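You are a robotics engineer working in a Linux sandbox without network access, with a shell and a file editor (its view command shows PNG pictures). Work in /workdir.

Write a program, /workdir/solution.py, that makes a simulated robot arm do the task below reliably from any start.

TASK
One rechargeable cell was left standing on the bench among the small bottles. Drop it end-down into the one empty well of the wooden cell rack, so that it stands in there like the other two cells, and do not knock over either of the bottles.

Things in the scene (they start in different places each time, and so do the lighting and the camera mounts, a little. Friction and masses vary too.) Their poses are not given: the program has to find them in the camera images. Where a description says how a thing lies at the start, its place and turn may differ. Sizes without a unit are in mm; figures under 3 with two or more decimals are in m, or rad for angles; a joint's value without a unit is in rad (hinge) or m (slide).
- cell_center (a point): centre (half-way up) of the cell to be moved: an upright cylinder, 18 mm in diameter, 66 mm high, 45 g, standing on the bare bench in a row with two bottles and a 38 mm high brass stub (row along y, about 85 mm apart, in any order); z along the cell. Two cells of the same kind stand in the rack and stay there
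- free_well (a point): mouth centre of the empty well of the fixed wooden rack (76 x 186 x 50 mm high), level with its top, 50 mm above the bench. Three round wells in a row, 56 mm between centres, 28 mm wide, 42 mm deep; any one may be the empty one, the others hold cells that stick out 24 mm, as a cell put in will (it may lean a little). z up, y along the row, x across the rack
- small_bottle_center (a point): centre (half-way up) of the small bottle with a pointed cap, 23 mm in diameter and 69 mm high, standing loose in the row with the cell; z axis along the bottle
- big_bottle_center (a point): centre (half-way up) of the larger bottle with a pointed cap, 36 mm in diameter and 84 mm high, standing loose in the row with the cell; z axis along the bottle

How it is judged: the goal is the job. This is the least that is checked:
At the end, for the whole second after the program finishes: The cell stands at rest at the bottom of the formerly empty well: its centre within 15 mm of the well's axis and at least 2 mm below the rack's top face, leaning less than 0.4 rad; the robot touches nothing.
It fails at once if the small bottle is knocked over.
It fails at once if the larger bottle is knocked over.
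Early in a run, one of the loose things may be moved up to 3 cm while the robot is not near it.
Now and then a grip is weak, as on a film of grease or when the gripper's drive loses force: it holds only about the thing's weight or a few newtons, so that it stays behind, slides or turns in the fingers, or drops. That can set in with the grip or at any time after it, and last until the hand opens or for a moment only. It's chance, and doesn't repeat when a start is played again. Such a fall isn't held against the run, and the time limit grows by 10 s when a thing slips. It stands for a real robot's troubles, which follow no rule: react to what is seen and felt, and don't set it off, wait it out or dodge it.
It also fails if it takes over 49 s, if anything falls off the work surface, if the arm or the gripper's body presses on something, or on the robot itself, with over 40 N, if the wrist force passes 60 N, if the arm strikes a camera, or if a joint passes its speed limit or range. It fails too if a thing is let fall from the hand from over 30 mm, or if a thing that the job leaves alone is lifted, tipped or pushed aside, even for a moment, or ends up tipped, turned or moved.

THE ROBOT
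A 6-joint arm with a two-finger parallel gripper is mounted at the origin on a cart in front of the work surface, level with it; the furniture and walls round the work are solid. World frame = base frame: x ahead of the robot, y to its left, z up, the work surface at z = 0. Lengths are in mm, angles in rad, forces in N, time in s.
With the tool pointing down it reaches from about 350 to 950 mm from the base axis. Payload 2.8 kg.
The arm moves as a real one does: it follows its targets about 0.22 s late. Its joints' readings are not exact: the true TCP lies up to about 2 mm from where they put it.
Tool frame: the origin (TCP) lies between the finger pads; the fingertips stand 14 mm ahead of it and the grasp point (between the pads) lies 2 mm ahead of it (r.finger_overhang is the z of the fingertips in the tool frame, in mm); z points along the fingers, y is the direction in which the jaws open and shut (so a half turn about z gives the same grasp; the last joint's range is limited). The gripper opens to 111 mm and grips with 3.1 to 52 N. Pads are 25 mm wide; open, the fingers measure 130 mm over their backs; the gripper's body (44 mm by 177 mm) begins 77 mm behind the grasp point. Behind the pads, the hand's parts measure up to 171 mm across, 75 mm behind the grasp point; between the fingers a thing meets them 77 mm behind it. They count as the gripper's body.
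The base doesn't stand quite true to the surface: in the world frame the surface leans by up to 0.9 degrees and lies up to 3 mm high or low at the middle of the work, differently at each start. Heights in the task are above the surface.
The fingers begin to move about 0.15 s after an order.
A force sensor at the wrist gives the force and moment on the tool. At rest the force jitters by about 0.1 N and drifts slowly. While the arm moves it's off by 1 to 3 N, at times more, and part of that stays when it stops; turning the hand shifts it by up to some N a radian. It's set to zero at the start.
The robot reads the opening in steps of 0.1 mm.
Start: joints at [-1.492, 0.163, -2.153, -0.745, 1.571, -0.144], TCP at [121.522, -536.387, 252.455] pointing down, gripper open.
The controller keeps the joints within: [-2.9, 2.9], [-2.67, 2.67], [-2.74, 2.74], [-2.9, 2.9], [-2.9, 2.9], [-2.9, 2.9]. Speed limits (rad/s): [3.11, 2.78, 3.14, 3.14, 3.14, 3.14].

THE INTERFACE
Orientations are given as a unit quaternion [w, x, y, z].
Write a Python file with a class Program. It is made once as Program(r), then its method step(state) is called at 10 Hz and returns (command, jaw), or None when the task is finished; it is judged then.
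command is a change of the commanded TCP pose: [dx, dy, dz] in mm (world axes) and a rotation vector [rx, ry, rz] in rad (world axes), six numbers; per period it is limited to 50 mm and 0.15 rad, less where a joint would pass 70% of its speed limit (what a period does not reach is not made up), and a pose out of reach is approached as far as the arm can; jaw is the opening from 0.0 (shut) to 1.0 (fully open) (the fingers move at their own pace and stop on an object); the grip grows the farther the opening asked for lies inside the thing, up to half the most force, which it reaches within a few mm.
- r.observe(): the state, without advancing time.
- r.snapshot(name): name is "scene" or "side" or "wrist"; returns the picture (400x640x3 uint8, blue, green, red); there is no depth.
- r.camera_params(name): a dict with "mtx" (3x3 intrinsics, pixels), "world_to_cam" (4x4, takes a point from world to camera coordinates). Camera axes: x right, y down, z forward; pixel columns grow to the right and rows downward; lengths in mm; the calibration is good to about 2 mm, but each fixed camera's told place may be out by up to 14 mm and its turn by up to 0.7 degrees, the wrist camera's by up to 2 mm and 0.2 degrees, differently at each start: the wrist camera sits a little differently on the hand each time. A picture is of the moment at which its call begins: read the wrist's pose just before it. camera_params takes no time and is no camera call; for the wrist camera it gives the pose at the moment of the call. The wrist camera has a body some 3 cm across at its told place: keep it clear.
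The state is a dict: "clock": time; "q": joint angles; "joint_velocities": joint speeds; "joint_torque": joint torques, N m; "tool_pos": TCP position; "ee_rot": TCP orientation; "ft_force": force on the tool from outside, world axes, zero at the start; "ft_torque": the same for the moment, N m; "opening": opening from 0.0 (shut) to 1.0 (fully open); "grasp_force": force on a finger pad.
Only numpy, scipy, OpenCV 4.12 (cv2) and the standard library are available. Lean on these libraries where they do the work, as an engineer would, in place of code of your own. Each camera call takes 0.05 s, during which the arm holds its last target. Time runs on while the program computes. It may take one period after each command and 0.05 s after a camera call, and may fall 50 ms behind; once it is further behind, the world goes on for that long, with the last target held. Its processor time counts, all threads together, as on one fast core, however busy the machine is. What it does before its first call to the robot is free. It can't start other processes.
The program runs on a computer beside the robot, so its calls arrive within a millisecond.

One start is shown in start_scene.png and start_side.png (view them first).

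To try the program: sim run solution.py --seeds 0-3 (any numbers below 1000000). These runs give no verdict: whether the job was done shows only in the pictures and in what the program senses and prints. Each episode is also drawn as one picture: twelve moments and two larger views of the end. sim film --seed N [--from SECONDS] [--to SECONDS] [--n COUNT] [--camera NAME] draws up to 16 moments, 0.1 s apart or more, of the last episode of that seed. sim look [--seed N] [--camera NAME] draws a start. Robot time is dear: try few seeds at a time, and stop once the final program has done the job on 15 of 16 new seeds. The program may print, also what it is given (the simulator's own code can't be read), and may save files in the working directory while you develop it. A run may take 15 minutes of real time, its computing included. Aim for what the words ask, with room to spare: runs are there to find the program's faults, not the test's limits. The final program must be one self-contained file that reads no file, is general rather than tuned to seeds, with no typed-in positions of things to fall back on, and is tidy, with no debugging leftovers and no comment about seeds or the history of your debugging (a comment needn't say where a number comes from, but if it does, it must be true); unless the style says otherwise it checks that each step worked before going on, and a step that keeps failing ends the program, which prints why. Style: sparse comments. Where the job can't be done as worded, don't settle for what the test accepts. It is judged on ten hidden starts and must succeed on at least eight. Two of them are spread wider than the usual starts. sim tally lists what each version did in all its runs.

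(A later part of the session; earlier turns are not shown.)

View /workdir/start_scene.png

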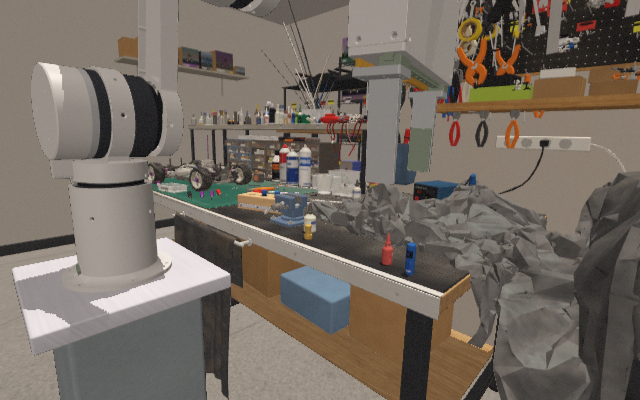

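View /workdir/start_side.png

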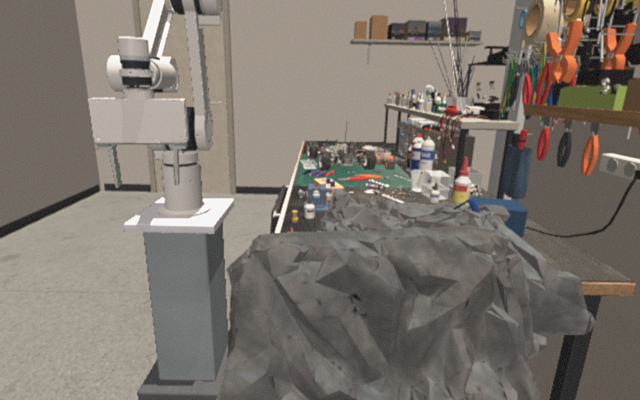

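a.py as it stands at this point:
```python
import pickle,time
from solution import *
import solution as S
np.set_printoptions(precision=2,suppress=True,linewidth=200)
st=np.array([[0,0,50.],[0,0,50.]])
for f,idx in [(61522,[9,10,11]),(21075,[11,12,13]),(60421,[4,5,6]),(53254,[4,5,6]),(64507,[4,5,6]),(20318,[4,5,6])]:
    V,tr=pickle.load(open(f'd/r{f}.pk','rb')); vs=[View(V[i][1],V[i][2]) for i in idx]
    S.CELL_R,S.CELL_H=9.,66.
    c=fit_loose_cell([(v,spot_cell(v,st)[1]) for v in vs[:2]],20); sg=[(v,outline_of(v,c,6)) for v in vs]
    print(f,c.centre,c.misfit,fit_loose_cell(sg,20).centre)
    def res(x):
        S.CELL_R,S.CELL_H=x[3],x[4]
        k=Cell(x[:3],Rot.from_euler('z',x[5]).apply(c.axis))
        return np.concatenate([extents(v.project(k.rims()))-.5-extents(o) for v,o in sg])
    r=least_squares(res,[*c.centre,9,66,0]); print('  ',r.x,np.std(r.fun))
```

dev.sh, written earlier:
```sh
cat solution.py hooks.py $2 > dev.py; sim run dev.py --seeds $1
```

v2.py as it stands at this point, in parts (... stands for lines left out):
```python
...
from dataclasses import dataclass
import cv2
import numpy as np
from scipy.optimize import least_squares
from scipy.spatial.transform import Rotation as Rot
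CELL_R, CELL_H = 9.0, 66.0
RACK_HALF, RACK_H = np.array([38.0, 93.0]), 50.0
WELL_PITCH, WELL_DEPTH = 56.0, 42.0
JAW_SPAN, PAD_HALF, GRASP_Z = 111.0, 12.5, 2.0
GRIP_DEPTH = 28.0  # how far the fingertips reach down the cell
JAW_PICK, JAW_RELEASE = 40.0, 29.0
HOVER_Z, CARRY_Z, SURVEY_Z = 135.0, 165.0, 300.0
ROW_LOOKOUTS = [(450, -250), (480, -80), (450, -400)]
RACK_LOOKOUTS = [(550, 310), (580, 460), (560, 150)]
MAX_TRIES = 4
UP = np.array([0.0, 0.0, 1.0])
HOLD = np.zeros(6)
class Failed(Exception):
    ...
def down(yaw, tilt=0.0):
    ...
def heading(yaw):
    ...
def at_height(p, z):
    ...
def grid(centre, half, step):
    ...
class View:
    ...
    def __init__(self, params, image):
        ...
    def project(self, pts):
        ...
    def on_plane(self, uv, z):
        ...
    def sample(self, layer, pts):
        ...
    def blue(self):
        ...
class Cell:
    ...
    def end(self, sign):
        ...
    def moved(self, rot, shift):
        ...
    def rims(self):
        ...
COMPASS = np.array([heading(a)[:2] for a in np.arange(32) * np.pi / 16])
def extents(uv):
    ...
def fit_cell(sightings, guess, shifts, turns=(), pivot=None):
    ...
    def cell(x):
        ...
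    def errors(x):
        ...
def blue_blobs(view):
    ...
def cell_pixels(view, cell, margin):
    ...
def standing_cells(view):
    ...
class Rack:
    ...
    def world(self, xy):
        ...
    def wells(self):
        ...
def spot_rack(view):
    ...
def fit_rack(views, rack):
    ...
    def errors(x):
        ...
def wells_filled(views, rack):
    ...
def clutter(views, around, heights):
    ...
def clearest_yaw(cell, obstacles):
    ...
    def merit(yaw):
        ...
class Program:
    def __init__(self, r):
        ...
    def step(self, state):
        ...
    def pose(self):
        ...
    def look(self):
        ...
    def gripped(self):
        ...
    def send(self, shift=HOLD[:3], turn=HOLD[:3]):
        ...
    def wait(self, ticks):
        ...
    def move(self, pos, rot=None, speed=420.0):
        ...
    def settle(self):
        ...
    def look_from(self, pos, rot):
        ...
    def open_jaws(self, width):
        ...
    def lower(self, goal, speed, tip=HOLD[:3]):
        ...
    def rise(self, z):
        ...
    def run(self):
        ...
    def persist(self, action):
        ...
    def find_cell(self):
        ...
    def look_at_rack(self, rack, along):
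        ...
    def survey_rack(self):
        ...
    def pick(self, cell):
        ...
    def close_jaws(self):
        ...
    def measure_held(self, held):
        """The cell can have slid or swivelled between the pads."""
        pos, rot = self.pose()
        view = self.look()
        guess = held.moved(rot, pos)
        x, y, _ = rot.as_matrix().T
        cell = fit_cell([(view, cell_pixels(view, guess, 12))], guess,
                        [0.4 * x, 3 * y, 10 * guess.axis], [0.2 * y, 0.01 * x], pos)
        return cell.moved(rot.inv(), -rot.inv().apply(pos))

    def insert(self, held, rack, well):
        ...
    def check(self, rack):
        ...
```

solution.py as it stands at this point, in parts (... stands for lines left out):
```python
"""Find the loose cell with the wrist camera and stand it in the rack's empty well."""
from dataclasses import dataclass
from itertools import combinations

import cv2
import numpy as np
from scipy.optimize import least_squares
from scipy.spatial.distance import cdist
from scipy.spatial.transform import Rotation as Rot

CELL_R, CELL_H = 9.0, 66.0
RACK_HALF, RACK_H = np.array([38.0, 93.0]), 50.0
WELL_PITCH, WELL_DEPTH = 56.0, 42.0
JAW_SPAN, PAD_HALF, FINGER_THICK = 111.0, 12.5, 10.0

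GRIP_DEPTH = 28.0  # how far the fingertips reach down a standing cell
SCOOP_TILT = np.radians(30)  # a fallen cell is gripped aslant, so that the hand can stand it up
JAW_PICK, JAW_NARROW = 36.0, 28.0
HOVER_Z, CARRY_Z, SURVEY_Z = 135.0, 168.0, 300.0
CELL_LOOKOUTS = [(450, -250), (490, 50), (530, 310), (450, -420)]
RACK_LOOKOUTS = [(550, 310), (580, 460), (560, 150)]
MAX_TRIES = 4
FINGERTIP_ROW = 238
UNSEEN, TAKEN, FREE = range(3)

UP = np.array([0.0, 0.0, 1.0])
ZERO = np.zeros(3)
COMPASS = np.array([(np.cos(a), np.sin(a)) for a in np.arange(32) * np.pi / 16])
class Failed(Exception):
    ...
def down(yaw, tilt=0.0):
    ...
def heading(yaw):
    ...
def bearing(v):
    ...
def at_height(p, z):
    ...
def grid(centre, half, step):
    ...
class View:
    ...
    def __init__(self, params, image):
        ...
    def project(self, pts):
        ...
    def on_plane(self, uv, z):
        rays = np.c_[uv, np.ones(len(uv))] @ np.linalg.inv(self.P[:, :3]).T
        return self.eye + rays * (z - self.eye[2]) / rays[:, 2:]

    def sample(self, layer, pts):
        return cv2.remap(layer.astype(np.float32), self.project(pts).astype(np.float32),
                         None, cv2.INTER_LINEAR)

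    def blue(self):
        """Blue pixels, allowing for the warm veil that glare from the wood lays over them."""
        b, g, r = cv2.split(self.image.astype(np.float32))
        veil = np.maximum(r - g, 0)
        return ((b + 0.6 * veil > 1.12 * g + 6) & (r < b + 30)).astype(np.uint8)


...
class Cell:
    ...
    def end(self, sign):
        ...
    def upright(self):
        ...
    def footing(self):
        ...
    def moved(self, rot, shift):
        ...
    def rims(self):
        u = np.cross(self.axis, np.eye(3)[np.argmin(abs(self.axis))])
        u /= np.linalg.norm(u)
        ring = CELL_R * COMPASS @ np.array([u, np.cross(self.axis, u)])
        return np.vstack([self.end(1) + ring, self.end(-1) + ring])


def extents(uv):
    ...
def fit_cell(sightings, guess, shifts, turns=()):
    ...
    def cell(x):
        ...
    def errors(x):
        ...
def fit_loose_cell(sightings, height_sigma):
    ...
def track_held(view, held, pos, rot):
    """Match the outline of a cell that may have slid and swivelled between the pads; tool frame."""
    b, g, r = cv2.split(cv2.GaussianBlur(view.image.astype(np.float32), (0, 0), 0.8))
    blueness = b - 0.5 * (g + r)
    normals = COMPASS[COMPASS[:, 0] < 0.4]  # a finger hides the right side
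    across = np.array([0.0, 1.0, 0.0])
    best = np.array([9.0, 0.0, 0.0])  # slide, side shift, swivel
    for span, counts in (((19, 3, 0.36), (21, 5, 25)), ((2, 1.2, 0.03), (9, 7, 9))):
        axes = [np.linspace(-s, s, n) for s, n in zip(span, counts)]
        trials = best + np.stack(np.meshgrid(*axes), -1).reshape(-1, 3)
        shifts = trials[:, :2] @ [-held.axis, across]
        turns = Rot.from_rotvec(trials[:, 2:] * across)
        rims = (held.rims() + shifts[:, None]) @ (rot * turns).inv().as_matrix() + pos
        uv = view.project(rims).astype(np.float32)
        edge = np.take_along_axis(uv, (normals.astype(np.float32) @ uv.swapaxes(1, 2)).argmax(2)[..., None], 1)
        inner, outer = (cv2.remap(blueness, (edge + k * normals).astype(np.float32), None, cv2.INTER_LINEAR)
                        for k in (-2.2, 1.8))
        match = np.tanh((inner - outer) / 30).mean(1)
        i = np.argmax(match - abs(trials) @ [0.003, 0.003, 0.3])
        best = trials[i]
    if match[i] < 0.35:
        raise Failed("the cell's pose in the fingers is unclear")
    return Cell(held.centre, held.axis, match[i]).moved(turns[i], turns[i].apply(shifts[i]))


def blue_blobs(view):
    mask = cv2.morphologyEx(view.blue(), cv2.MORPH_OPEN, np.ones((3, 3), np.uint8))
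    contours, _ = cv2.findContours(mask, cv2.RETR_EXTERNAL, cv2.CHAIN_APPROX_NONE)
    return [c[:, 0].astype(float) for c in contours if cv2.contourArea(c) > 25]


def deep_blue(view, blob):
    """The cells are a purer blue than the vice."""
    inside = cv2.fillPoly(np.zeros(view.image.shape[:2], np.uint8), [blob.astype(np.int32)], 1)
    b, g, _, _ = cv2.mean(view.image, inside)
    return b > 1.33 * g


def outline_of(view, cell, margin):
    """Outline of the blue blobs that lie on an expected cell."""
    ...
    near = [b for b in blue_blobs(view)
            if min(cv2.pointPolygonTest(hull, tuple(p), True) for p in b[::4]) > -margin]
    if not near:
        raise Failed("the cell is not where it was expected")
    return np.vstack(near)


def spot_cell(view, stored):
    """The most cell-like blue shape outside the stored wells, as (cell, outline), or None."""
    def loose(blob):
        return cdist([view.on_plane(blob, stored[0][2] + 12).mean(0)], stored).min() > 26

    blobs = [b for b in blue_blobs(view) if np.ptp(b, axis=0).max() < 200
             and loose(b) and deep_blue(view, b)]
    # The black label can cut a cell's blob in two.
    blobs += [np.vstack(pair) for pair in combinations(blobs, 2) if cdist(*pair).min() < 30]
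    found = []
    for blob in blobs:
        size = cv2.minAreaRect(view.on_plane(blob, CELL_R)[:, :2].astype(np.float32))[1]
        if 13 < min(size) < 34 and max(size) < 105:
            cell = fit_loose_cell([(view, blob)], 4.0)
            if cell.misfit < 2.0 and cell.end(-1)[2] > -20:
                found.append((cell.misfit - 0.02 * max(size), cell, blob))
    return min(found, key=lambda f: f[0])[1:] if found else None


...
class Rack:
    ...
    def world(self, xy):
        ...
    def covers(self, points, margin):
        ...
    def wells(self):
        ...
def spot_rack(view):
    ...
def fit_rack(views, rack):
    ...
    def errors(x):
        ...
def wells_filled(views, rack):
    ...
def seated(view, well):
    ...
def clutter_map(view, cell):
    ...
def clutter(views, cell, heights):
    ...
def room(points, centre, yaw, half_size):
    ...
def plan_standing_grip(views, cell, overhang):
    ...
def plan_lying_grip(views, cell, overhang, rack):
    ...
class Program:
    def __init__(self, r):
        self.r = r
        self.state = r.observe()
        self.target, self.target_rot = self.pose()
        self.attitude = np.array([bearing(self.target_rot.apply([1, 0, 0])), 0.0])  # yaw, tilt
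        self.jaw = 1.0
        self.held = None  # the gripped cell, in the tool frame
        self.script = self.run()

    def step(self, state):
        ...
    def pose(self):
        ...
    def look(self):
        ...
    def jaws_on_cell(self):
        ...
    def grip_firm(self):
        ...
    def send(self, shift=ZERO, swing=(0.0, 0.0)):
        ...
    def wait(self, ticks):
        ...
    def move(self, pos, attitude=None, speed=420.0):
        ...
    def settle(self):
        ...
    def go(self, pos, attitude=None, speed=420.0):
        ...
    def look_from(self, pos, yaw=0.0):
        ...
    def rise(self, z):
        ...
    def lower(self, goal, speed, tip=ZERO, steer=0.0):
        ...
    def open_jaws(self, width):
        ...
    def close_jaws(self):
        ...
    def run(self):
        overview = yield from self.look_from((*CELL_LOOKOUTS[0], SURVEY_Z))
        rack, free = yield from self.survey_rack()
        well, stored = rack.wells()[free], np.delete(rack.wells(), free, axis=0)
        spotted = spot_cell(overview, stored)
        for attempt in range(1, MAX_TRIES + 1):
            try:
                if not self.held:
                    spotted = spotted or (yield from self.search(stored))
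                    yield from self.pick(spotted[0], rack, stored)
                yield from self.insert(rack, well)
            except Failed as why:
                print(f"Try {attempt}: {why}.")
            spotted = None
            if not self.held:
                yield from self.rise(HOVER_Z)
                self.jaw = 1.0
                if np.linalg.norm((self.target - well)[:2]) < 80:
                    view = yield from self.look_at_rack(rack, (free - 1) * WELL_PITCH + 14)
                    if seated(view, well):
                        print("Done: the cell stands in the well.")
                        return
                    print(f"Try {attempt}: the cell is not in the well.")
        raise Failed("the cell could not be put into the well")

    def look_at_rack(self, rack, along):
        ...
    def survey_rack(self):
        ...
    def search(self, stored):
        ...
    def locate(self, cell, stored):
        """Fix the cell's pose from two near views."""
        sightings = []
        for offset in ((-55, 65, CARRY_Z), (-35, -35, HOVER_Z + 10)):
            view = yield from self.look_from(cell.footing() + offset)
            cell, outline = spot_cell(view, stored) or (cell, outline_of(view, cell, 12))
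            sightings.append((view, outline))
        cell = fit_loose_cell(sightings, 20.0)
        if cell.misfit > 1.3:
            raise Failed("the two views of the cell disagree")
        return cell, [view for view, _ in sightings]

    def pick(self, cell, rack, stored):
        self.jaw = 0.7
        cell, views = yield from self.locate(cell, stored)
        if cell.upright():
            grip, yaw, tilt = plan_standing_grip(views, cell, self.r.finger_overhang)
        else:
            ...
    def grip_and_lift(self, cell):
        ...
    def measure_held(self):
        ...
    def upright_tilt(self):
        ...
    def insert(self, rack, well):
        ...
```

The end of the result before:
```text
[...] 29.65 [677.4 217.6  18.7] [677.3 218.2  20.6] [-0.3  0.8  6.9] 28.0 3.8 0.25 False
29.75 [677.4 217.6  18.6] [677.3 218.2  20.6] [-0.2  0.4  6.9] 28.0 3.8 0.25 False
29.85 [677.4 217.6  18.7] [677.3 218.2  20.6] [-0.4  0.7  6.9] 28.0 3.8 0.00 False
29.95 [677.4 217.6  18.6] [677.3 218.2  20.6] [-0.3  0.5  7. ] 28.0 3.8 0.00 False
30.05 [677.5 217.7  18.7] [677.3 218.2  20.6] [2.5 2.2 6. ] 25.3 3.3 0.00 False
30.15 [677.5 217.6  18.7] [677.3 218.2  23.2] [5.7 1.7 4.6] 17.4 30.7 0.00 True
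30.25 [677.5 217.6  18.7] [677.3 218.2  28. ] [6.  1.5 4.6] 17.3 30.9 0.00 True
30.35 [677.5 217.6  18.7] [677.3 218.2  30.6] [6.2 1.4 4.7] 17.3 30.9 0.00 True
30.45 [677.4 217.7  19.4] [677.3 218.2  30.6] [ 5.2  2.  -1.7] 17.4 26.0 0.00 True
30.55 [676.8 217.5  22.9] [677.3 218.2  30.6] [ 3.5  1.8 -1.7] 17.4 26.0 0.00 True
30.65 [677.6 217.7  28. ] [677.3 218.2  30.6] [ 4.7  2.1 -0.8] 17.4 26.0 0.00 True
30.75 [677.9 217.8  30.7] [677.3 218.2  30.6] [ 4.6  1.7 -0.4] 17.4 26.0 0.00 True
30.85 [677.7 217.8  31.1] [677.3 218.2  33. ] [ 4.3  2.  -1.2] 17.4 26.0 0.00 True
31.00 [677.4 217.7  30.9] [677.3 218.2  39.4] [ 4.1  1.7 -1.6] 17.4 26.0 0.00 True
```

```bash
cd /workdir; python3 - <<'E'
s=open('solution.py').read()
s=s.replace('''        ring = CELL_R * COMPASS @ np.array([u, np.cross(self.axis, u)])
        return np.vstack([self.end(1) + ring, self.end(-1) + ring])''','''        ring = COMPASS @ np.array([u, np.cross(self.axis, u)])
        return np.vstack([self.centre + side * along * self.axis + radius * ring
                          for side in (1, -1) for radius, along in CELL_PROFILE])''')
s=s.replace("CELL_R, CELL_H = 9.0, 66.0\n","CELL_R, CELL_H = 9.0, 66.0\nCELL_PROFILE = [(9.0, 30.5), (7.5, 32.0)]  # radius and half length of the bevelled ends\n")
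open('solution.py','w').write(s)
E
cat > b.py <<'E'
import pickle,time
from solution import *
import solution as S
np.set_printoptions(precision=2,suppress=True,linewidth=200)
st=np.array([[0,0,50.],[0,0,50.]]); D=[]
for f,idx in [(61522,[9,10,11]),(21075,[11,12,13]),(60421,[4,5,6]),(53254,[4,5,6]),(64507,[4,5,6]),(20318,[4,5,6])]:
    V,tr=pickle.load(open(f'd/r{f}.pk','rb')); vs=[View(V[i][1],V[i][2]) for i in idx]
    c=fit_loose_cell([(v,spot_cell(v,st)[1]) for v in vs[:2]],20); sg=[(v,outline_of(v,c,6)) for v in vs]
    c3=fit_loose_cell(sg,20); print(f,c.centre,round(c.misfit,2),c3.centre,round(c3.misfit,2))
E
python3 b.py
```

```text
61522 [514.52 -49.85   9.42] 0.59 [514.55 -49.71   9.12] 0.55
21075 [670.39 202.69   9.03] 0.57 [670.5  202.72   9.28] 0.52
60421 [ 473.31 -293.68   33.08] 0.33 [ 473.33 -293.53   33.13] 0.32
53254 [ 415.13 -157.56   29.11] 0.38 [ 415.22 -157.45   29.12] 0.36
64507 [ 451.67 -151.85   36.1 ] 0.34 [ 451.71 -151.73   35.73] 0.31
20318 [ 428.66 -218.56   27.46] 0.44 [ 428.38 -218.58   27.38] 0.47
```

```bash
cd /workdir; cat > a.py <<'E'
import pickle,time,glob
from solution import *
np.set_printoptions(precision=2,suppress=True,linewidth=200)
U=Cell(np.array([-.2,0,21.2]),-UP); L=Cell(np.array([-10,0,17]),np.array([.866,0,-.5]))
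for f,ts,h in [(20318,[14.4,18.2],U),(31015,[14.3,17.0,18.3,19.4],U),(53254,[13.5,16.9],U),(16589,[13.8,22.8],U),(2,[20.1],U),(61522,[27.6,31.7],L),(21075,[30.9,36.2],L)]:
    V,tr=pickle.load(open(f'd/r{f}.pk','rb'))
    for t in ts:
        w=min(V,key=lambda v:abs(v[0]-t)); v=View(w[1],w[2]); R=Rot.from_quat(w[4])
        t0=time.process_time(); c=track_held(v,h,w[3],R); print(f,t,c.centre,c.axis,c.end(-1),round(c.misfit,2),round(time.process_time()-t0,3))
ims=[]
for f in sorted(glob.glob('d/r*.pk')):
    V,tr=pickle.load(open(f,'rb')); V=[View(v[1],v[2]) for v in V]
    if len(V)<5: continue
    k=2 if np.linalg.norm(V[3].eye-V[2].eye)>55 else 3
    vs=V[k:k+2]; rack=fit_rack(vs,spot_rack(vs[0]))
    sh=[[v.sample(v.blue(), grid(well + 18 * UP, 12, 1)).mean() for well in rack.wells()] for v in vs]
    fl=wells_filled(vs,rack)
    c=spot_cell(V[0],rack.wells()[fl])
    print(f,np.array(sh).ravel(),seated(V[-1],rack.wells()[~fl][0]),c and round(c[0].misfit,2))
    if '31015' in f or '53254' in f or '60421' in f: ims.append(np.hstack([vs[0].image[:240],vs[1].image[:240],V[0].image[:240]]))
cv2.imwrite('m.png',np.vstack(ims))
E
python3 a.py
```

View /workdir/m.png

```text
20318 14.4 [-0.2  0.7 18.8] [ 0.  0. -1.] [-0.2  0.7 51.8] 0.95 0.105
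20318 18.2 [-0.2  0.7 18.3] [ 0.  0. -1.] [-0.2  0.7 51.3] 0.97 0.051
31015 14.3 [ 0.07  1.1  17.9 ] [-0.01  0.   -1.  ] [ 0.56  1.1  50.9 ] 0.9 0.051
31015 17.0 [-0.07  1.1  17.9 ] [-0.01  0.   -1.  ] [ 0.18  1.1  50.9 ] 0.83 0.049
31015 18.3 [-0.2  1.1 18.8] [ 0.  0. -1.] [-0.2  1.1 51.8] 0.92 0.052
31015 19.4 [-0.07  1.1  17.9 ] [-0.01  0.   -1.  ] [ 0.18  1.1  50.9 ] 0.87 0.052
53254 13.5 [-0.2  1.5 19.3] [ 0.  0. -1.] [-0.2  1.5 52.3] 0.89 0.051
53254 16.9 [-0.2  1.5 18.8] [ 0.  0. -1.] [-0.2  1.5 51.8] 0.91 0.05
16589 13.8 [-0.2  0.7 26.9] [ 0.  0. -1.] [-0.2  0.7 59.9] 0.93 0.05
16589 22.8 [-0.2  0.4 17.8] [ 0.  0. -1.] [-0.2  0.4 50.8] 0.9 0.05
2 20.1 [-0.42  1.9   9.69] [ 0.02  0.   -1.  ] [-1.16  1.9  42.68] 0.91 0.052
61522 27.6 [-11.21  -0.8   17.7 ] [ 0.87  0.   -0.5 ] [-39.79  -0.8   34.2 ] 0.99 0.051
61522 31.7 [-10.78  -0.4   17.45] [ 0.87  0.   -0.5 ] [-39.36  -0.4   33.95] 1.0 0.051
21075 30.9 [-9.13  1.1  16.5 ] [ 0.87  0.   -0.5 ] [-37.71   1.1   33.  ] 0.97 0.052
21075 36.2 [-10.    0.7  17. ] [ 0.87  0.   -0.5 ] [-38.58   0.7   33.5 ] 0.99 0.051
d/r15234.pk [0.   0.54 0.48 0.   0.51 0.53] True 0.49
d/r16589.pk [0.   0.48 0.46 0.   0.49 0.52] True 0.35
d/r2.pk [0.   0.54 0.48 0.   0.51 0.54] False 0.59
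d/r20318.pk [0.   0.54 0.5  0.   0.51 0.54] True 0.58
d/r21075.pk [0.5  0.   0.47 0.46 0.   0.53] True 0.4
d/r2420.pk [0.5  0.   0.47 0.46 0.   0.53] False 0.4
d/r31015.pk [0.   0.54 0.5  0.   0.51 0.54] False 0.48
d/r40795.pk [0.5  0.   0.47 0.46 0.   0.53] False 0.4
d/r41784.pk [0.54 0.53 0.   0.49 0.51 0.  ] True 0.67
d/r47648.pk [0.53 0.   0.49 0.48 0.   0.56] True 0.59
d/r51209.pk [0.5  0.   0.47 0.46 0.   0.53] True 0.41
d/r51411.pk [0.   0.54 0.47 0.   0.5  0.52] True 0.5
d/r53254.pk [0.4  0.   0.4  0.41 0.   0.39] True 0.45
d/r54167.pk [0.53 0.52 0.   0.47 0.54 0.  ] True 0.7
d/r55998.pk [0.47 0.   0.46 0.43 0.   0.56] False 0.48
d/r60421.pk [0.   0.48 0.43 0.   0.46 0.5 ] True 0.43
d/r61522.pk [0.47 0.   0.46 0.43 0.   0.56] True 0.48
d/r64507.pk [0.54 0.51 0.   0.47 0.52 0.  ] True 0.63
```

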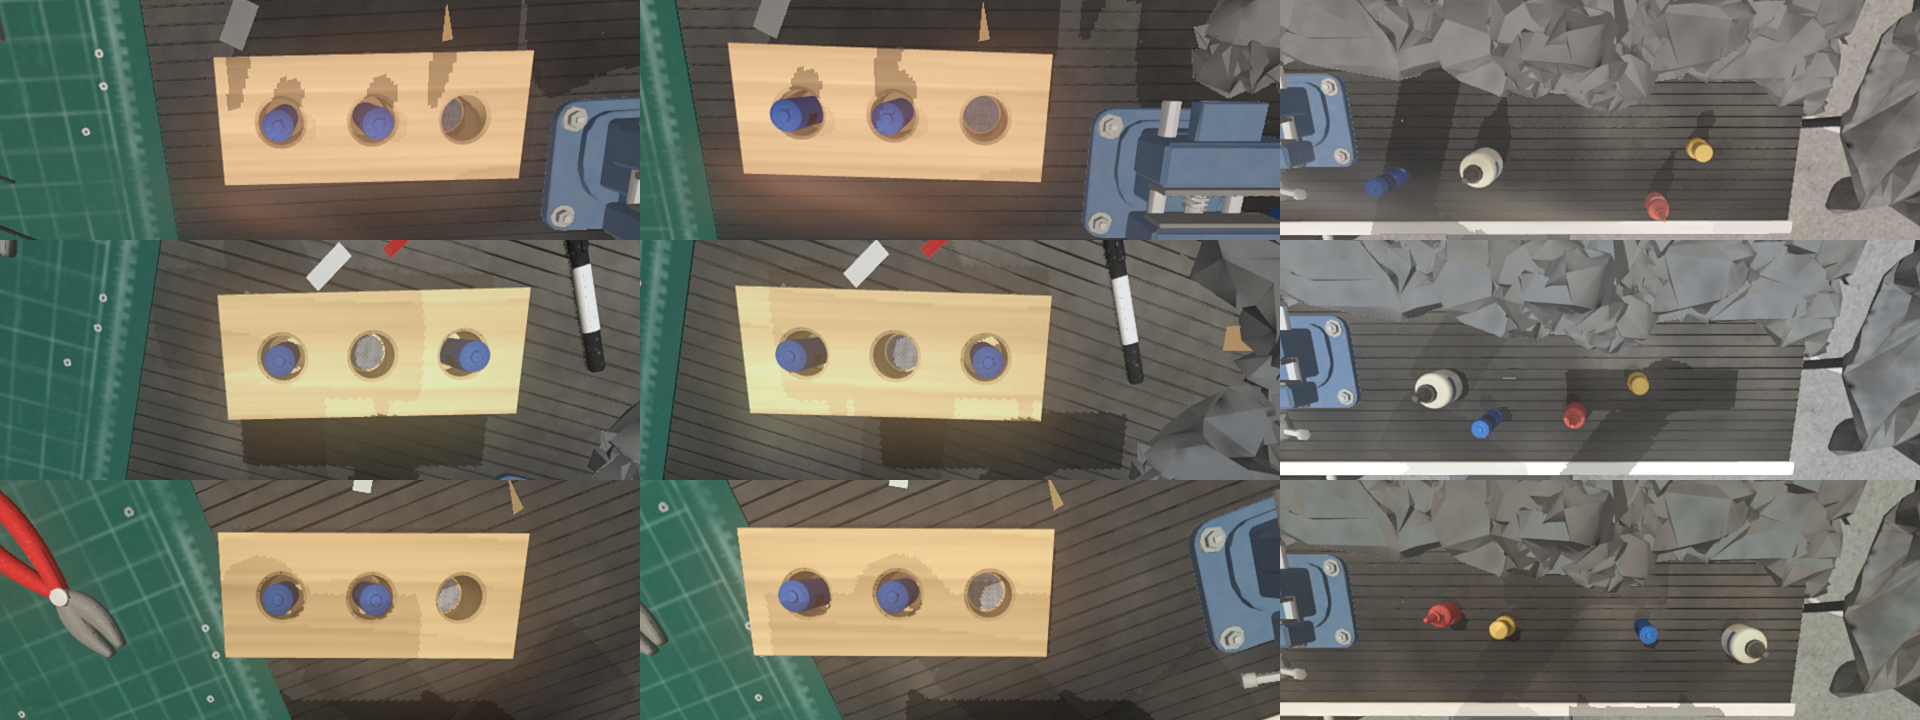

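```bash
cd /workdir; python3 - <<'E'
s=open('solution.py').read()
s=s.replace("def blue(self):","def blue(self, purity=1.12):").replace("> 1.12 * g + 6","> purity * g + 6")
a=s.index('def blue_blobs'); b=s.index('def deep_blue')
s=s[:a]+'''def blue_blobs(view):
    """Outlines at two thresholds; the stricter one parts a cell from the vice behind it."""
    contours = []
    for purity in (1.12, 1.3):
        mask = cv2.morphologyEx(view.blue(purity), cv2.MORPH_OPEN, np.ones((3, 3), np.uint8))
        contours += cv2.findContours(mask, cv2.RETR_EXTERNAL, cv2.CHAIN_APPROX_NONE)[0]
    return [c[:, 0].astype(float) for c in contours if cv2.contourArea(c) > 25]


'''+s[b:]
s=s.replace("Cell(held.centre, held.axis, match[i]).moved(","held.moved(")
s=s.replace("def spot_cell(view, stored):","def spot_cell(view, rack):").replace("outside the stored wells","outside the wells")
s=s.replace("cdist([view.on_plane(blob, stored[0][2] + 12).mean(0)], stored).min() > 26","cdist([view.on_plane(blob, rack.top[2] + 12).mean(0)], rack.wells()).min() > 26")
s=s.replace("well, stored = rack.wells()[free], np.delete(rack.wells(), free, axis=0)","well = rack.wells()[free]")
s=s.replace("rack, stored)","rack)").replace("stored)","rack)")
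s=s.replace("for offset in ((-55, 65, CARRY_Z), (-35, -35, HOVER_Z + 10)):","for offset in next(self.near_views):")
s=s.replace("MAX_TRIES = 4","NEAR_VIEWS = [((-55, 65, 168), (-35, -35, 145)), ((-95, -10, 168), (-10, 35, 145))]  # from the cell\nMAX_TRIES = 4")
s=s.replace("        self.script = self.run()","        self.near_views = cycle(NEAR_VIEWS)\n        self.script = self.run()").replace("import combinations","import combinations, cycle")
s=s.replace('''        edge = np.take_along_axis(uv, (normals.astype(np.float32) @ uv.swapaxes(1, 2)).argmax(2)[..., None], 1)
        inner, outer = (cv2.remap(blueness, (edge + k * normals).astype(np.float32), None, cv2.INTER_LINEAR)
''','''        outermost = (normals @ uv.swapaxes(1, 2)).argmax(2)
        edge = np.take_along_axis(uv, outermost[..., None], 1)
        inner, outer = (cv2.remap(blueness, edge + k * normals, None, cv2.INTER_LINEAR)
''').replace("COMPASS[COMPASS[:, 0] < 0.4]  #","COMPASS[COMPASS[:, 0] < 0.4].astype(np.float32)  #")
open('solution.py','w').write(s)
E
cat solution.py; sh dev.sh 106 | grep -v "drawn\|printed"
```

```text
"""Find the loose cell with the wrist camera and stand it in the rack's empty well."""
from dataclasses import dataclass
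from itertools import combinations, cycle

import cv2
import numpy as np
from scipy.optimize import least_squares
from scipy.spatial.distance import cdist
from scipy.spatial.transform import Rotation as Rot

CELL_R, CELL_H = 9.0, 66.0
CELL_PROFILE = [(9.0, 30.5), (7.5, 32.0)]  # radius and half length of the bevelled ends
RACK_HALF, RACK_H = np.array([38.0, 93.0]), 50.0
WELL_PITCH, WELL_DEPTH = 56.0, 42.0
JAW_SPAN, PAD_HALF, FINGER_THICK = 111.0, 12.5, 10.0

GRIP_DEPTH = 28.0  # how far the fingertips reach down a standing cell
SCOOP_TILT = np.radians(30)  # a fallen cell is gripped aslant, so that the hand can stand it up
JAW_PICK, JAW_NARROW = 36.0, 28.0
HOVER_Z, CARRY_Z, SURVEY_Z = 135.0, 168.0, 300.0
CELL_LOOKOUTS = [(450, -250), (490, 50), (530, 310), (450, -420)]
RACK_LOOKOUTS = [(550, 310), (580, 460), (560, 150)]
NEAR_VIEWS = [((-55, 65, 168), (-35, -35, 145)), ((-95, -10, 168), (-10, 35, 145))]  # from the cell
MAX_TRIES = 4
FINGERTIP_ROW = 238
UNSEEN, TAKEN, FREE = range(3)

UP = np.array([0.0, 0.0, 1.0])
ZERO = np.zeros(3)
COMPASS = np.array([(np.cos(a), np.sin(a)) for a in np.arange(32) * np.pi / 16])


class Failed(Exception):
    """A step did not work."""


def down(yaw, tilt=0.0):
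    """Tool pointing down; a positive tilt leans the hand towards its camera side."""
    return Rot.from_euler("ZYX", [yaw, tilt, np.pi])


def heading(yaw):
    return np.array([np.cos(yaw), np.sin(yaw), 0.0])


def bearing(v):
    return np.arctan2(v[1], v[0])


def at_height(p, z):
    return np.array([p[0], p[1], z], float)


def grid(centre, half, step):
    s = np.arange(-half, half + step / 2, step)
    x, y = np.meshgrid(s, s)
    return np.stack([x, y, np.zeros_like(x)], -1) + centre


class View:
    """A wrist picture with its camera model."""

    def __init__(self, params, image):
        self.image = image
        self.P = params["mtx"] @ params["world_to_cam"][:3]
        self.eye = np.linalg.inv(params["world_to_cam"])[:3, 3]
        self.focal = params["mtx"][0, 0]

    def project(self, pts):
        q = pts @ self.P[:, :3].T + self.P[:, 3]
        return q[..., :2] / q[..., 2:]

    def on_plane(self, uv, z):
        rays = np.c_[uv, np.ones(len(uv))] @ np.linalg.inv(self.P[:, :3]).T
        return self.eye + rays * (z - self.eye[2]) / rays[:, 2:]

    def sample(self, layer, pts):
        return cv2.remap(layer.astype(np.float32), self.project(pts).astype(np.float32),
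                         None, cv2.INTER_LINEAR)

    def blue(self, purity=1.12):
        """Blue pixels, allowing for the warm veil that glare from the wood lays over them."""
        b, g, r = cv2.split(self.image.astype(np.float32))
        veil = np.maximum(r - g, 0)
        return ((b + 0.6 * veil > purity * g + 6) & (r < b + 30)).astype(np.uint8)


@dataclass
class Cell:
    centre: np.ndarray
    axis: np.ndarray
    misfit: float = 0.0

    def end(self, sign):
        return self.centre + sign * CELL_H / 2 * self.axis

    def upright(self):
        return self.axis[2] > 0.9

    def footing(self):
        return at_height(self.centre, self.rims()[:, 2].min())

    def moved(self, rot, shift):
        return Cell(rot.apply(self.centre) + shift, rot.apply(self.axis), self.misfit)

    def rims(self):
        u = np.cross(self.axis, np.eye(3)[np.argmin(abs(self.axis))])
        u /= np.linalg.norm(u)
        ring = COMPASS @ np.array([u, np.cross(self.axis, u)])
        return np.vstack([self.centre + side * along * self.axis + radius * ring
                          for side in (1, -1) for radius, along in CELL_PROFILE])


def extents(uv):
    """Support function of a convex outline."""
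    return (uv @ COMPASS.T).max(0)


def fit_cell(sightings, guess, shifts, turns=()):
    """Fit the cylinder to (view, outline) pairs; shifts and turns are its freedoms, one sigma long."""
    shifts, turns = np.reshape(shifts, (-1, 3)), np.reshape(turns, (-1, 3))
    seen = [(view, extents(outline)) for view, outline in sightings]

    def cell(x):
        turn = Rot.from_rotvec(x[1 + len(shifts):] @ turns)
        return Cell(guess.centre + x[1:1 + len(shifts)] @ shifts, turn.apply(guess.axis))

    def errors(x):
        rims, mask_inset = cell(x).rims(), 0.7 + 0.3 * x[0]
        return np.concatenate([extents(v.project(rims)) - mask_inset - e for v, e in seen])

    x = least_squares(lambda x: np.r_[0.4 * errors(x), x], np.zeros(1 + len(shifts) + len(turns)),
                      max_nfev=12, ftol=1e-2).x
    best = cell(x)
    scale = np.linalg.norm(best.centre - seen[0][0].eye) / seen[0][0].focal
    best.misfit = scale * np.sqrt(np.mean(errors(x) ** 2))
    return best


def fit_loose_cell(sightings, height_sigma):
    """The better of a standing and a lying cell."""
    view, outline = sightings[0]
    shifts = np.diag([30.0, 30.0, height_sigma])
    flat = view.on_plane(outline, CELL_R)
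    length = np.linalg.svd(flat - flat.mean(0), full_matrices=False)[2][0]
    fits = [fit_cell(sightings, Cell(view.on_plane(outline, CELL_H / 2).mean(0), UP), shifts)]
    if np.ptp(flat @ length) > 0.8 * CELL_H:
        fits.append(fit_cell(sightings, Cell(flat.mean(0), length), shifts,
                             [0.3 * UP, 0.03 * np.cross(length, UP)]))
    return min(fits, key=lambda c: c.misfit)


def track_held(view, held, pos, rot):
    """Match the outline of a cell that may have slid and swivelled between the pads; tool frame."""
    b, g, r = cv2.split(cv2.GaussianBlur(view.image.astype(np.float32), (0, 0), 0.8))
    blueness = b - 0.5 * (g + r)
    normals = COMPASS[COMPASS[:, 0] < 0.4].astype(np.float32)  # a finger hides the right side
    across = np.array([0.0, 1.0, 0.0])
    best = np.array([9.0, 0.0, 0.0])  # slide, side shift, swivel
    for span, counts in (((19, 3, 0.36), (21, 5, 25)), ((2, 1.2, 0.03), (9, 7, 9))):
        axes = [np.linspace(-s, s, n) for s, n in zip(span, counts)]
        trials = best + np.stack(np.meshgrid(*axes), -1).reshape(-1, 3)
        shifts = trials[:, :2] @ [-held.axis, across]
        turns = Rot.from_rotvec(trials[:, 2:] * across)
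        rims = (held.rims() + shifts[:, None]) @ (rot * turns).inv().as_matrix() + pos
        uv = view.project(rims).astype(np.float32)
        outermost = (normals @ uv.swapaxes(1, 2)).argmax(2)
        edge = np.take_along_axis(uv, outermost[..., None], 1)
        inner, outer = (cv2.remap(blueness, edge + k * normals, None, cv2.INTER_LINEAR)
                        for k in (-2.2, 1.8))
        match = np.tanh((inner - outer) / 30).mean(1)
        i = np.argmax(match - abs(trials) @ [0.003, 0.003, 0.3])
        best = trials[i]
    if match[i] < 0.35:
        raise Failed("the cell's pose in the fingers is unclear")
    return held.moved(turns[i], turns[i].apply(shifts[i]))


def blue_blobs(view):
    """Outlines at two thresholds; the stricter one parts a cell from the vice behind it."""
    contours = []
    for purity in (1.12, 1.3):
        mask = cv2.morphologyEx(view.blue(purity), cv2.MORPH_OPEN, np.ones((3, 3), np.uint8))
        contours += cv2.findContours(mask, cv2.RETR_EXTERNAL, cv2.CHAIN_APPROX_NONE)[0]
    return [c[:, 0].astype(float) for c in contours if cv2.contourArea(c) > 25]


def deep_blue(view, blob):
    """The cells are a purer blue than the vice."""
    inside = cv2.fillPoly(np.zeros(view.image.shape[:2], np.uint8), [blob.astype(np.int32)], 1)
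    b, g, _, _ = cv2.mean(view.image, inside)
    return b > 1.33 * g


def outline_of(view, cell, margin):
    """Outline of the blue blobs that lie on an expected cell."""
    hull = cv2.convexHull(view.project(cell.rims()).astype(np.float32))
    margin *= view.focal / np.linalg.norm(cell.centre - view.eye)
    near = [b for b in blue_blobs(view)
            if min(cv2.pointPolygonTest(hull, tuple(p), True) for p in b[::4]) > -margin]
    if not near:
        raise Failed("the cell is not where it was expected")
    return np.vstack(near)


def spot_cell(view, rack):
    """The most cell-like blue shape outside the wells, as (cell, outline), or None."""
    def loose(blob):
        return cdist([view.on_plane(blob, rack.top[2] + 12).mean(0)], rack.wells()).min() > 26

    blobs = [b for b in blue_blobs(view) if np.ptp(b, axis=0).max() < 200
             and loose(b) and deep_blue(view, b)]
    # The black label can cut a cell's blob in two.
    blobs += [np.vstack(pair) for pair in combinations(blobs, 2) if cdist(*pair).min() < 30]
    found = []
    for blob in blobs:
        size = cv2.minAreaRect(view.on_plane(blob, CELL_R)[:, :2].astype(np.float32))[1]
        if 13 < min(size) < 34 and max(size) < 105:
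            cell = fit_loose_cell([(view, blob)], 4.0)
            if cell.misfit < 2.0 and cell.end(-1)[2] > -20:
                found.append((cell.misfit - 0.02 * max(size), cell, blob))
    return min(found, key=lambda f: f[0])[1:] if found else None


@dataclass
class Rack:
    top: np.ndarray
    yaw: float

    def world(self, xy):
        return self.top + np.asarray(xy) @ [heading(self.yaw), heading(self.yaw + np.pi / 2)]

    def covers(self, points, margin):
        local = Rot.from_euler("z", -self.yaw).apply(points - self.top)[:, :2]
        return (abs(local) < RACK_HALF + margin).all(1)

    def wells(self):
        return self.world([(0, -WELL_PITCH), (0, 0), (0, WELL_PITCH)])


def spot_rack(view):
    """Rough pose of the rack: the best match of its outline to bright wood colour."""
    step, half = 3.0, 300.0
    centre = at_height(view.eye, RACK_H)
    hsv = cv2.cvtColor(view.image, cv2.COLOR_BGR2HSV)
    wood = (cv2.inRange(hsv, (7, 35, 70), (32, 200, 255)) > 0) * view.image[..., 2]
    plan = view.sample(wood, grid(centre, half, step))
    mid = half / step
    w, h = (2 * np.round(RACK_HALF / step - 0.5) + 1).astype(int)
    best = (-np.inf, None)
    for yaw in np.radians(np.arange(-90, 90, 3)):
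        warp = cv2.getRotationMatrix2D((mid, mid), np.degrees(yaw), 1)
        turned = cv2.warpAffine(plan, warp, plan.shape)
        inner, outer = (cv2.boxFilter(turned, -1, (w + k, h + k), normalize=False) for k in (0, 6))
        _, score, _, peak = cv2.minMaxLoc(inner / (w * h) - (outer - inner) / (6 * (w + h + 6)))
        if score > best[0]:
            xy = (cv2.invertAffineTransform(warp) @ [*peak, 1] - mid) * step
            best = (score, Rack(centre + [*xy, 0], yaw))
    return best[1] if best[0] > 45 else None


def fit_rack(views, rack):
    """Refine the rack's pose, height included, on the edges of its top face."""
    rim, normals = [], []
    for normal in ([1, 0], [-1, 0], [0, 1], [0, -1]):
        for t in np.linspace(-0.9, 0.9, 25):
            rim.append(RACK_HALF * (normal + t * np.abs(normal[::-1])))
            normals.append(normal)
    rim, normals = np.array(rim), np.array(normals)
    reds = [cv2.GaussianBlur(v.image[..., 2].astype(np.float32), (0, 0), 0.8) for v in views]

    def errors(x):
        along = normals @ [heading(x[3]), heading(x[3] + np.pi / 2)]
        model = Rack(x[:3], x[3]).world(rim)
        return np.concatenate([((v.on_plane(uv, x[2]) - model) * along).sum(1)
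                               for v, uv in zip(views, edges)])

    for reach in (9.0, 3.0):
        s = np.arange(-reach, reach, 0.1)
        probes = rack.world(rim[:, None] + normals[:, None] * s[:, None])
        edges = []
        for view, red in zip(views, reds):
            profile = view.sample(red, probes)
            fall = (profile[:, :-12] - profile[:, 12:]).argmax(1) + 6
            edges.append(view.project(probes[np.arange(len(rim)), fall]))
        x = least_squares(errors, [*rack.top, rack.yaw], loss="cauchy", f_scale=0.5,
                          x_scale=[1, 1, 1, 0.01], max_nfev=30).x
        rack = Rack(x[:3], x[3])
    if np.mean(abs(errors(x)) < 1.0) < 0.65 or abs(rack.top[2] - RACK_H) > 18:
        raise Failed("the rack's outline does not fit")
    return rack


def wells_filled(views, rack):
    """For each well, whether a cell's top shows above it."""
    share = [np.mean([v.sample(v.blue(), grid(well + 18 * UP, 12, 1)).mean() for v in views])
             for well in rack.wells()]
    return np.array(share) > 0.15


def seated(view, well):
    """Whether a cell shows end-on in the well, seen from above it."""
    reach = [np.linalg.norm(view.on_plane(b, well[2] + 24)[:, :2] - well[:2], axis=1)
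             for b in blue_blobs(view)]
    reach = [r for r in reach if r.min() < 13]
    return bool(reach) and max(r.max() for r in reach) < 24


def clutter_map(view, cell):
    """Each pixel above the fingertips as UNSEEN, TAKEN or FREE. Past the bench's near edge is free."""
    image = view.image[:FINGERTIP_ROW]
    hsv = cv2.cvtColor(image, cv2.COLOR_BGR2HSV)
    value = hsv[..., 2]
    dark = (value < 1.5 * np.percentile(value, 35) + 20) & (value - image.min(2) < 35)
    bare = dark | (cv2.inRange(hsv, (65, 50, 0), (95, 255, 255)) > 0)
    _, labels = cv2.connectedComponents(cv2.erode(bare.astype(np.uint8), np.ones((3, 3))))
    bench = np.bincount(labels[labels > 0], minlength=1).argmax()
    points = np.vstack([np.argwhere(labels == bench)[:, ::-1], [(0, 0), (image.shape[1], 0)]])
    inside = cv2.fillConvexPoly(np.zeros_like(value), cv2.convexHull(points.astype(np.int32)), 1)
    result = np.where(~bare & (inside > 0), TAKEN, FREE).astype(np.uint8)
    own = cv2.convexHull(view.project(cell.rims()).astype(np.int32))
    return cv2.polylines(cv2.fillConvexPoly(result, own, UNSEEN), [own], True, UNSEEN, 7)


def clutter(views, cell, heights):
    """For each height above the cell's support, the nearby points seen taken twice and never free."""
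    plan = grid(cell.footing(), 180, 3)
    maps = [clutter_map(view, cell) for view in views]
    layers = []
    for z in heights:
        votes = np.round([v.sample(m, plan + z * UP) for v, m in zip(views, maps)])
        taken = ((votes == TAKEN).sum(0) >= 2) & (votes != FREE).all(0)
        solid = cv2.morphologyEx(taken.astype(np.uint8), cv2.MORPH_OPEN, np.ones((3, 3)))
        layers.append(plan[solid > 0])
    return layers


def room(points, centre, yaw, half_size):
    """Distance, seen from above and capped at 20 mm, from a box to the nearest point."""
    local = (points - centre) @ np.array([heading(yaw), heading(yaw + np.pi / 2)]).T
    gap = abs(local) - half_size
    distance = np.linalg.norm(np.maximum(gap, 0), axis=1) + np.minimum(gap.max(1), 0)
    return distance.min(initial=20.0)


def plan_standing_grip(views, cell, overhang):
    """TCP position, yaw and tilt that keep the fingers clear of the neighbours."""
    points = np.vstack(clutter(views, cell, (25, 40)))
    fingers = (PAD_HALF, JAW_PICK / 2 + FINGER_THICK)
    yaw = max(np.radians(np.arange(-90, 91, 10)),
              key=lambda a: room(points, cell.centre, a, fingers) - 2 * abs(a))
    return cell.end(1) + (overhang - GRIP_DEPTH) * UP, yaw, 0.0


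def plan_lying_grip(views, cell, overhang, rack):
    """Grip near one end with the fingers' lower corners, the hand leaning away from the base."""
    low, high = clutter(views, cell, (25, 60))
    high = high[~rack.covers(high, 20)]  # the hand's body passes over the rack
    outward = bearing(cell.centre)
    corner = overhang * np.cos(SCOOP_TILT) + PAD_HALF * np.sin(SCOOP_TILT)
    plans = []
    for axis in (cell.axis, -cell.axis):
        turn = np.angle(np.exp(1j * (bearing(axis) - outward)))
        if abs(turn) < np.radians(100):
            yaw, ahead = outward + turn, heading(bearing(axis))
            pos = cell.centre + 17 * axis + (corner - CELL_R + 2.5) * UP
            gap = min(room(low, pos + 5 * ahead, yaw, (14, JAW_NARROW / 2 + FINGER_THICK)),
                      room(high, pos + 55 * ahead, yaw, (15, 85)),
                      room(high, pos + 140 * ahead, yaw, (10, 20)))
            plans.append((gap, pos, yaw))
    gap, pos, yaw = max(plans, key=lambda plan: plan[0])
    if gap < -4:
        raise Failed("the fallen cell lies too close to other things to be gripped")
    return pos, yaw, SCOOP_TILT


class Program:
    def __init__(self, r):
        self.r = r
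        self.state = r.observe()
        self.target, self.target_rot = self.pose()
        self.attitude = np.array([bearing(self.target_rot.apply([1, 0, 0])), 0.0])  # yaw, tilt
        self.jaw = 1.0
        self.held = None  # the gripped cell, in the tool frame
        self.near_views = cycle(NEAR_VIEWS)
        self.script = self.run()

    def step(self, state):
        self.state = state
        try:
            command = next(self.script, None)
        except Failed as why:
            print(f"Stopped: {why}.")
            return None
        return None if command is None else (command, self.jaw)

    def pose(self):
        state = self.r.observe()
        return np.array(state["tool_pos"]), Rot.from_quat(state["ee_rot"], scalar_first=True)

    def look(self):
        return View(self.r.camera_params("wrist"), self.r.snapshot("wrist"))

    def jaws_on_cell(self):
        return abs(self.state["opening"] * JAW_SPAN - 2 * CELL_R) < 4

    def grip_firm(self):
        return self.jaws_on_cell() and self.state["grasp_force"] > 15

    def send(self, shift=ZERO, swing=(0.0, 0.0)):
        self.target, self.attitude = self.target + shift, self.attitude + swing
        before, self.target_rot = self.target_rot, down(*self.attitude)
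        yield np.r_[shift, (self.target_rot * before.inv()).as_rotvec()]
        if self.held and not self.jaws_on_cell():
            self.held = None
            raise Failed("the cell slipped out of the fingers")

    def wait(self, ticks):
        for _ in range(ticks):
            yield from self.send()

    def move(self, pos, attitude=None, speed=420.0):
        """Straight move with a smooth start and stop; speed is the peak, in mm/s."""
        shift = pos - self.target
        swing = np.zeros(2) if attitude is None else attitude - self.attitude
        ticks = int(max(15 * np.linalg.norm(shift) / speed, 12 * np.linalg.norm(swing), 2)) + 1
        t = np.linspace(0, 1, ticks + 1)
        for part in np.diff(t * t * (3 - 2 * t)):
            yield from self.send(part * shift, part * swing)

    def settle(self):
        yield from self.wait(2)
        for _ in range(8):
            if np.abs(self.state["joint_velocities"]).max() < 0.015:
                return
            yield from self.send()

    def go(self, pos, attitude=None, speed=420.0):
        """Move and come to rest, making up for anything the controller left out."""
        for _ in range(3):
            yield from self.move(np.array(pos, float), attitude, speed)
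            yield from self.settle()
            at, rot = self.pose()
            if np.linalg.norm(at - pos) < 8 and (rot * self.target_rot.inv()).magnitude() < 0.04:
                return
            self.target, self.target_rot = at, rot
        raise Failed("the arm cannot reach its pose")

    def look_from(self, pos, yaw=0.0):
        yield from self.go(pos, (yaw, 0.0))
        return self.look()

    def rise(self, z):
        if self.target[2] < z - 1:
            yield from self.move(at_height(self.target, z), speed=170.0)

    def lower(self, goal, speed, tip=ZERO, steer=0.0):
        """Take a point of the tool down to a goal; on contact, back off and return the way left."""
        rest = self.state["ft_force"][2]
        last_z = goal[2] - self.target_rot.apply(tip)[2]
        ticks_left = 3
        while ticks_left:
            pos, rot = self.pose()
            if self.state["ft_force"][2] - rest > 6:
                yield from self.send((pos[2] + 2 - self.target[2]) * UP)
                yield from self.wait(3)
                return pos[2] - last_z
            gap = max(self.target[2] - last_z, 0.0)
            ticks_left -= gap < 0.01
            aside = np.clip(steer * (goal - pos - rot.apply(tip)), -1, 1)
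            yield from self.send(at_height(aside, -min(gap, speed / 10, 0.3 * gap + 1.2)))
        return 0.0

    def open_jaws(self, width):
        self.held = None
        self.jaw = width / JAW_SPAN
        for _ in range(15):
            yield from self.send()
            if self.state["opening"] * JAW_SPAN > width - 2:
                return
        raise Failed("the fingers do not open")

    def close_jaws(self):
        self.jaw = 0.0
        for _ in range(10):
            yield from self.send()
            if self.grip_firm():
                return True
        return False

    def run(self):
        overview = yield from self.look_from((*CELL_LOOKOUTS[0], SURVEY_Z))
        rack, free = yield from self.survey_rack()
        well = rack.wells()[free]
        spotted = spot_cell(overview, rack)
        for attempt in range(1, MAX_TRIES + 1):
            try:
                if not self.held:
                    spotted = spotted or (yield from self.search(rack))
                    yield from self.pick(spotted[0], rack)
                yield from self.insert(rack, well)
            except Failed as why:
                print(f"Try {attempt}: {why}.")
            spotted = None
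            if not self.held:
                yield from self.rise(HOVER_Z)
                self.jaw = 1.0
                if np.linalg.norm((self.target - well)[:2]) < 80:
                    view = yield from self.look_at_rack(rack, (free - 1) * WELL_PITCH + 14)
                    if seated(view, well):
                        print("Done: the cell stands in the well.")
                        return
                    print(f"Try {attempt}: the cell is not in the well.")
        raise Failed("the cell could not be put into the well")

    def look_at_rack(self, rack, along):
        """With the camera over the top face, the rack's sides stay hidden."""
        return (yield from self.look_from(rack.world((-60, along)) + 105 * UP, rack.yaw))

    def survey_rack(self):
        problem = "no rack in sight"
        for xy in RACK_LOOKOUTS:
            rack = spot_rack((yield from self.look_from((*xy, SURVEY_Z))))
            if not rack:
                continue
            try:
                for _ in range(3):
                    first = yield from self.look_at_rack(rack, 45)
                    rough, rack = rack, spot_rack(first) or rack
                    if np.linalg.norm(rack.wells() - rough.wells(), axis=1).max() < 15:
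                        break
                views = [first, (yield from self.look_at_rack(rack, -25))]
                rack = fit_rack(views, rack)
                empty = np.flatnonzero(~wells_filled(views, rack))
                if len(empty) == 1:
                    return rack, empty[0]
                problem = f"{len(empty)} wells look empty"
            except Failed as why:
                problem = why
        raise Failed(problem)

    def search(self, rack):
        """Look for the cell from here first, then along the bench."""
        here = self.target[:2]
        for xy in [here] + sorted(CELL_LOOKOUTS, key=lambda xy: np.linalg.norm(xy - here)):
            spotted = spot_cell((yield from self.look_from((*xy, SURVEY_Z))), rack)
            if spotted:
                return spotted
        raise Failed("no loose cell in sight")

    def locate(self, cell, rack):
        """Fix the cell's pose from two near views."""
        sightings = []
        for offset in next(self.near_views):
            view = yield from self.look_from(cell.footing() + offset)
            cell, outline = spot_cell(view, rack) or (cell, outline_of(view, cell, 12))
            sightings.append((view, outline))
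        cell = fit_loose_cell(sightings, 20.0)
        if cell.misfit > 1.3:
            raise Failed("the two views of the cell disagree")
        return cell, [view for view, _ in sightings]

    def pick(self, cell, rack):
        self.jaw = 0.7
        cell, views = yield from self.locate(cell, rack)
        if cell.upright():
            grip, yaw, tilt = plan_standing_grip(views, cell, self.r.finger_overhang)
        else:
            views.append((yield from self.look_from(cell.footing() + [0, -150, 210])))
            grip, yaw, tilt = plan_lying_grip(views, cell, self.r.finger_overhang, rack)
        width = JAW_PICK if cell.upright() else JAW_NARROW
        self.jaw = width / JAW_SPAN
        yield from self.go(at_height(grip, max(grip[2] + 40, 118)), (yaw, tilt))
        view = self.look()
        now = fit_cell([(view, outline_of(view, cell, 8))], cell, 20 * np.eye(3)[:2])
        if np.linalg.norm(now.centre - cell.centre) > 5:
            raise Failed("the cell has moved")
        if (yield from self.lower(grip, 80.0 if cell.upright() else 55.0)) > 5:
            raise Failed("something blocks the way down to the cell")
        if not cell.upright() and cell.axis @ heading(yaw) < 0:
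            cell.axis = -cell.axis
        if not (yield from self.grip_and_lift(cell)):
            yield from self.open_jaws(width)
            raise Failed("the grip is weak")

    def grip_and_lift(self, cell):
        """Lift a little and see that the cell came along; if not, set it down again."""
        if not (yield from self.close_jaws()):
            return False
        pos, rot = self.pose()
        self.held = gripped = cell.moved(rot.inv(), -rot.inv().apply(pos))
        gripped.centre[1] = 0.0
        start = self.target
        yield from self.go(start + 10 * UP)
        self.measure_held()
        slid = (gripped.centre - self.held.centre) @ rot.inv().apply(UP)
        if self.grip_firm() and slid < 5:
            return True
        yield from self.lower(start + np.clip(slid, 0, 10) * UP, 25.0)
        return False

    def measure_held(self):
        pos, rot = self.pose()
        self.held = track_held(self.look(), self.held, pos, rot)

    def upright_tilt(self):
        """The hand's tilt at which the held cell hangs plumb."""
        tilt = -np.arctan2(self.held.axis[0], -self.held.axis[2])
        return max(tilt, -np.radians(64)) if abs(tilt) > 0.1 else 0.0

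    def insert(self, rack, well):
        # A steep tilt goes sideways to the arm, where the wrist has room for it.
        yaw = rack.yaw if abs(self.upright_tilt()) < 0.3 else bearing(well) - np.pi / 2
        yield from self.rise(CARRY_Z)
        yield from self.move(at_height(well, CARRY_Z), (yaw, self.upright_tilt()))
        for _ in range(3):
            foot, attitude = self.held.end(-1), (yaw, self.upright_tilt())
            yield from self.go(well + 30 * UP - down(*attitude).apply(foot), attitude, 200.0)
            self.measure_held()
            if np.linalg.norm(self.held.end(-1) - foot) < 3:
                break
        else:
            raise Failed("the cell keeps shifting in the fingers")
        foot = self.held.end(-1)
        lowest_tcp = self.r.finger_overhang + 4 + 10 * abs(attitude[1])
        depth = min(-self.target_rot.apply(foot)[2] - lowest_tcp, WELL_DEPTH - 4)
        left = yield from self.lower(well - depth * UP, 28.0, foot, steer=0.2)
        if depth - left < 18:
            raise Failed("the cell caught on the well's rim")
        yield from self.open_jaws(JAW_NARROW)
        yield from self.wait(2)
seed 106: ran (23.19 s, 0.14 s of it while the program computed)
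  peaks (forces smoothed over 0.04 s; joint_speed as a share of its limit): {'wrist_N': 2.23, 'joint_speed': 0.34}
    log 3404
        fit_rack Rack(top=array([535.31, 242.34,  54.43]), yaw=np.float64(-0.03120923312775044)) 0.021s
        fit [455.25 -51.76  31.7 ] [0. 0. 1.] 0.44
        plan_standing_grip (array([455.25, -51.76,  50.7 ]), np.float64(0.0), 0.0) 0.040s
        14.2 held [-0.22  0.   19.8 ] -> [ 0.06  1.1  18.8 ] [-0.01 -0.   -1.  ] 0.44 F 26
        17.1 held [ 0.06  1.1  18.8 ] -> [-0.08  1.1  18.8 ] [-0.01 -0.   -1.  ] 0.44 F 26
    Done: the cell stands in the well.
1 run
```

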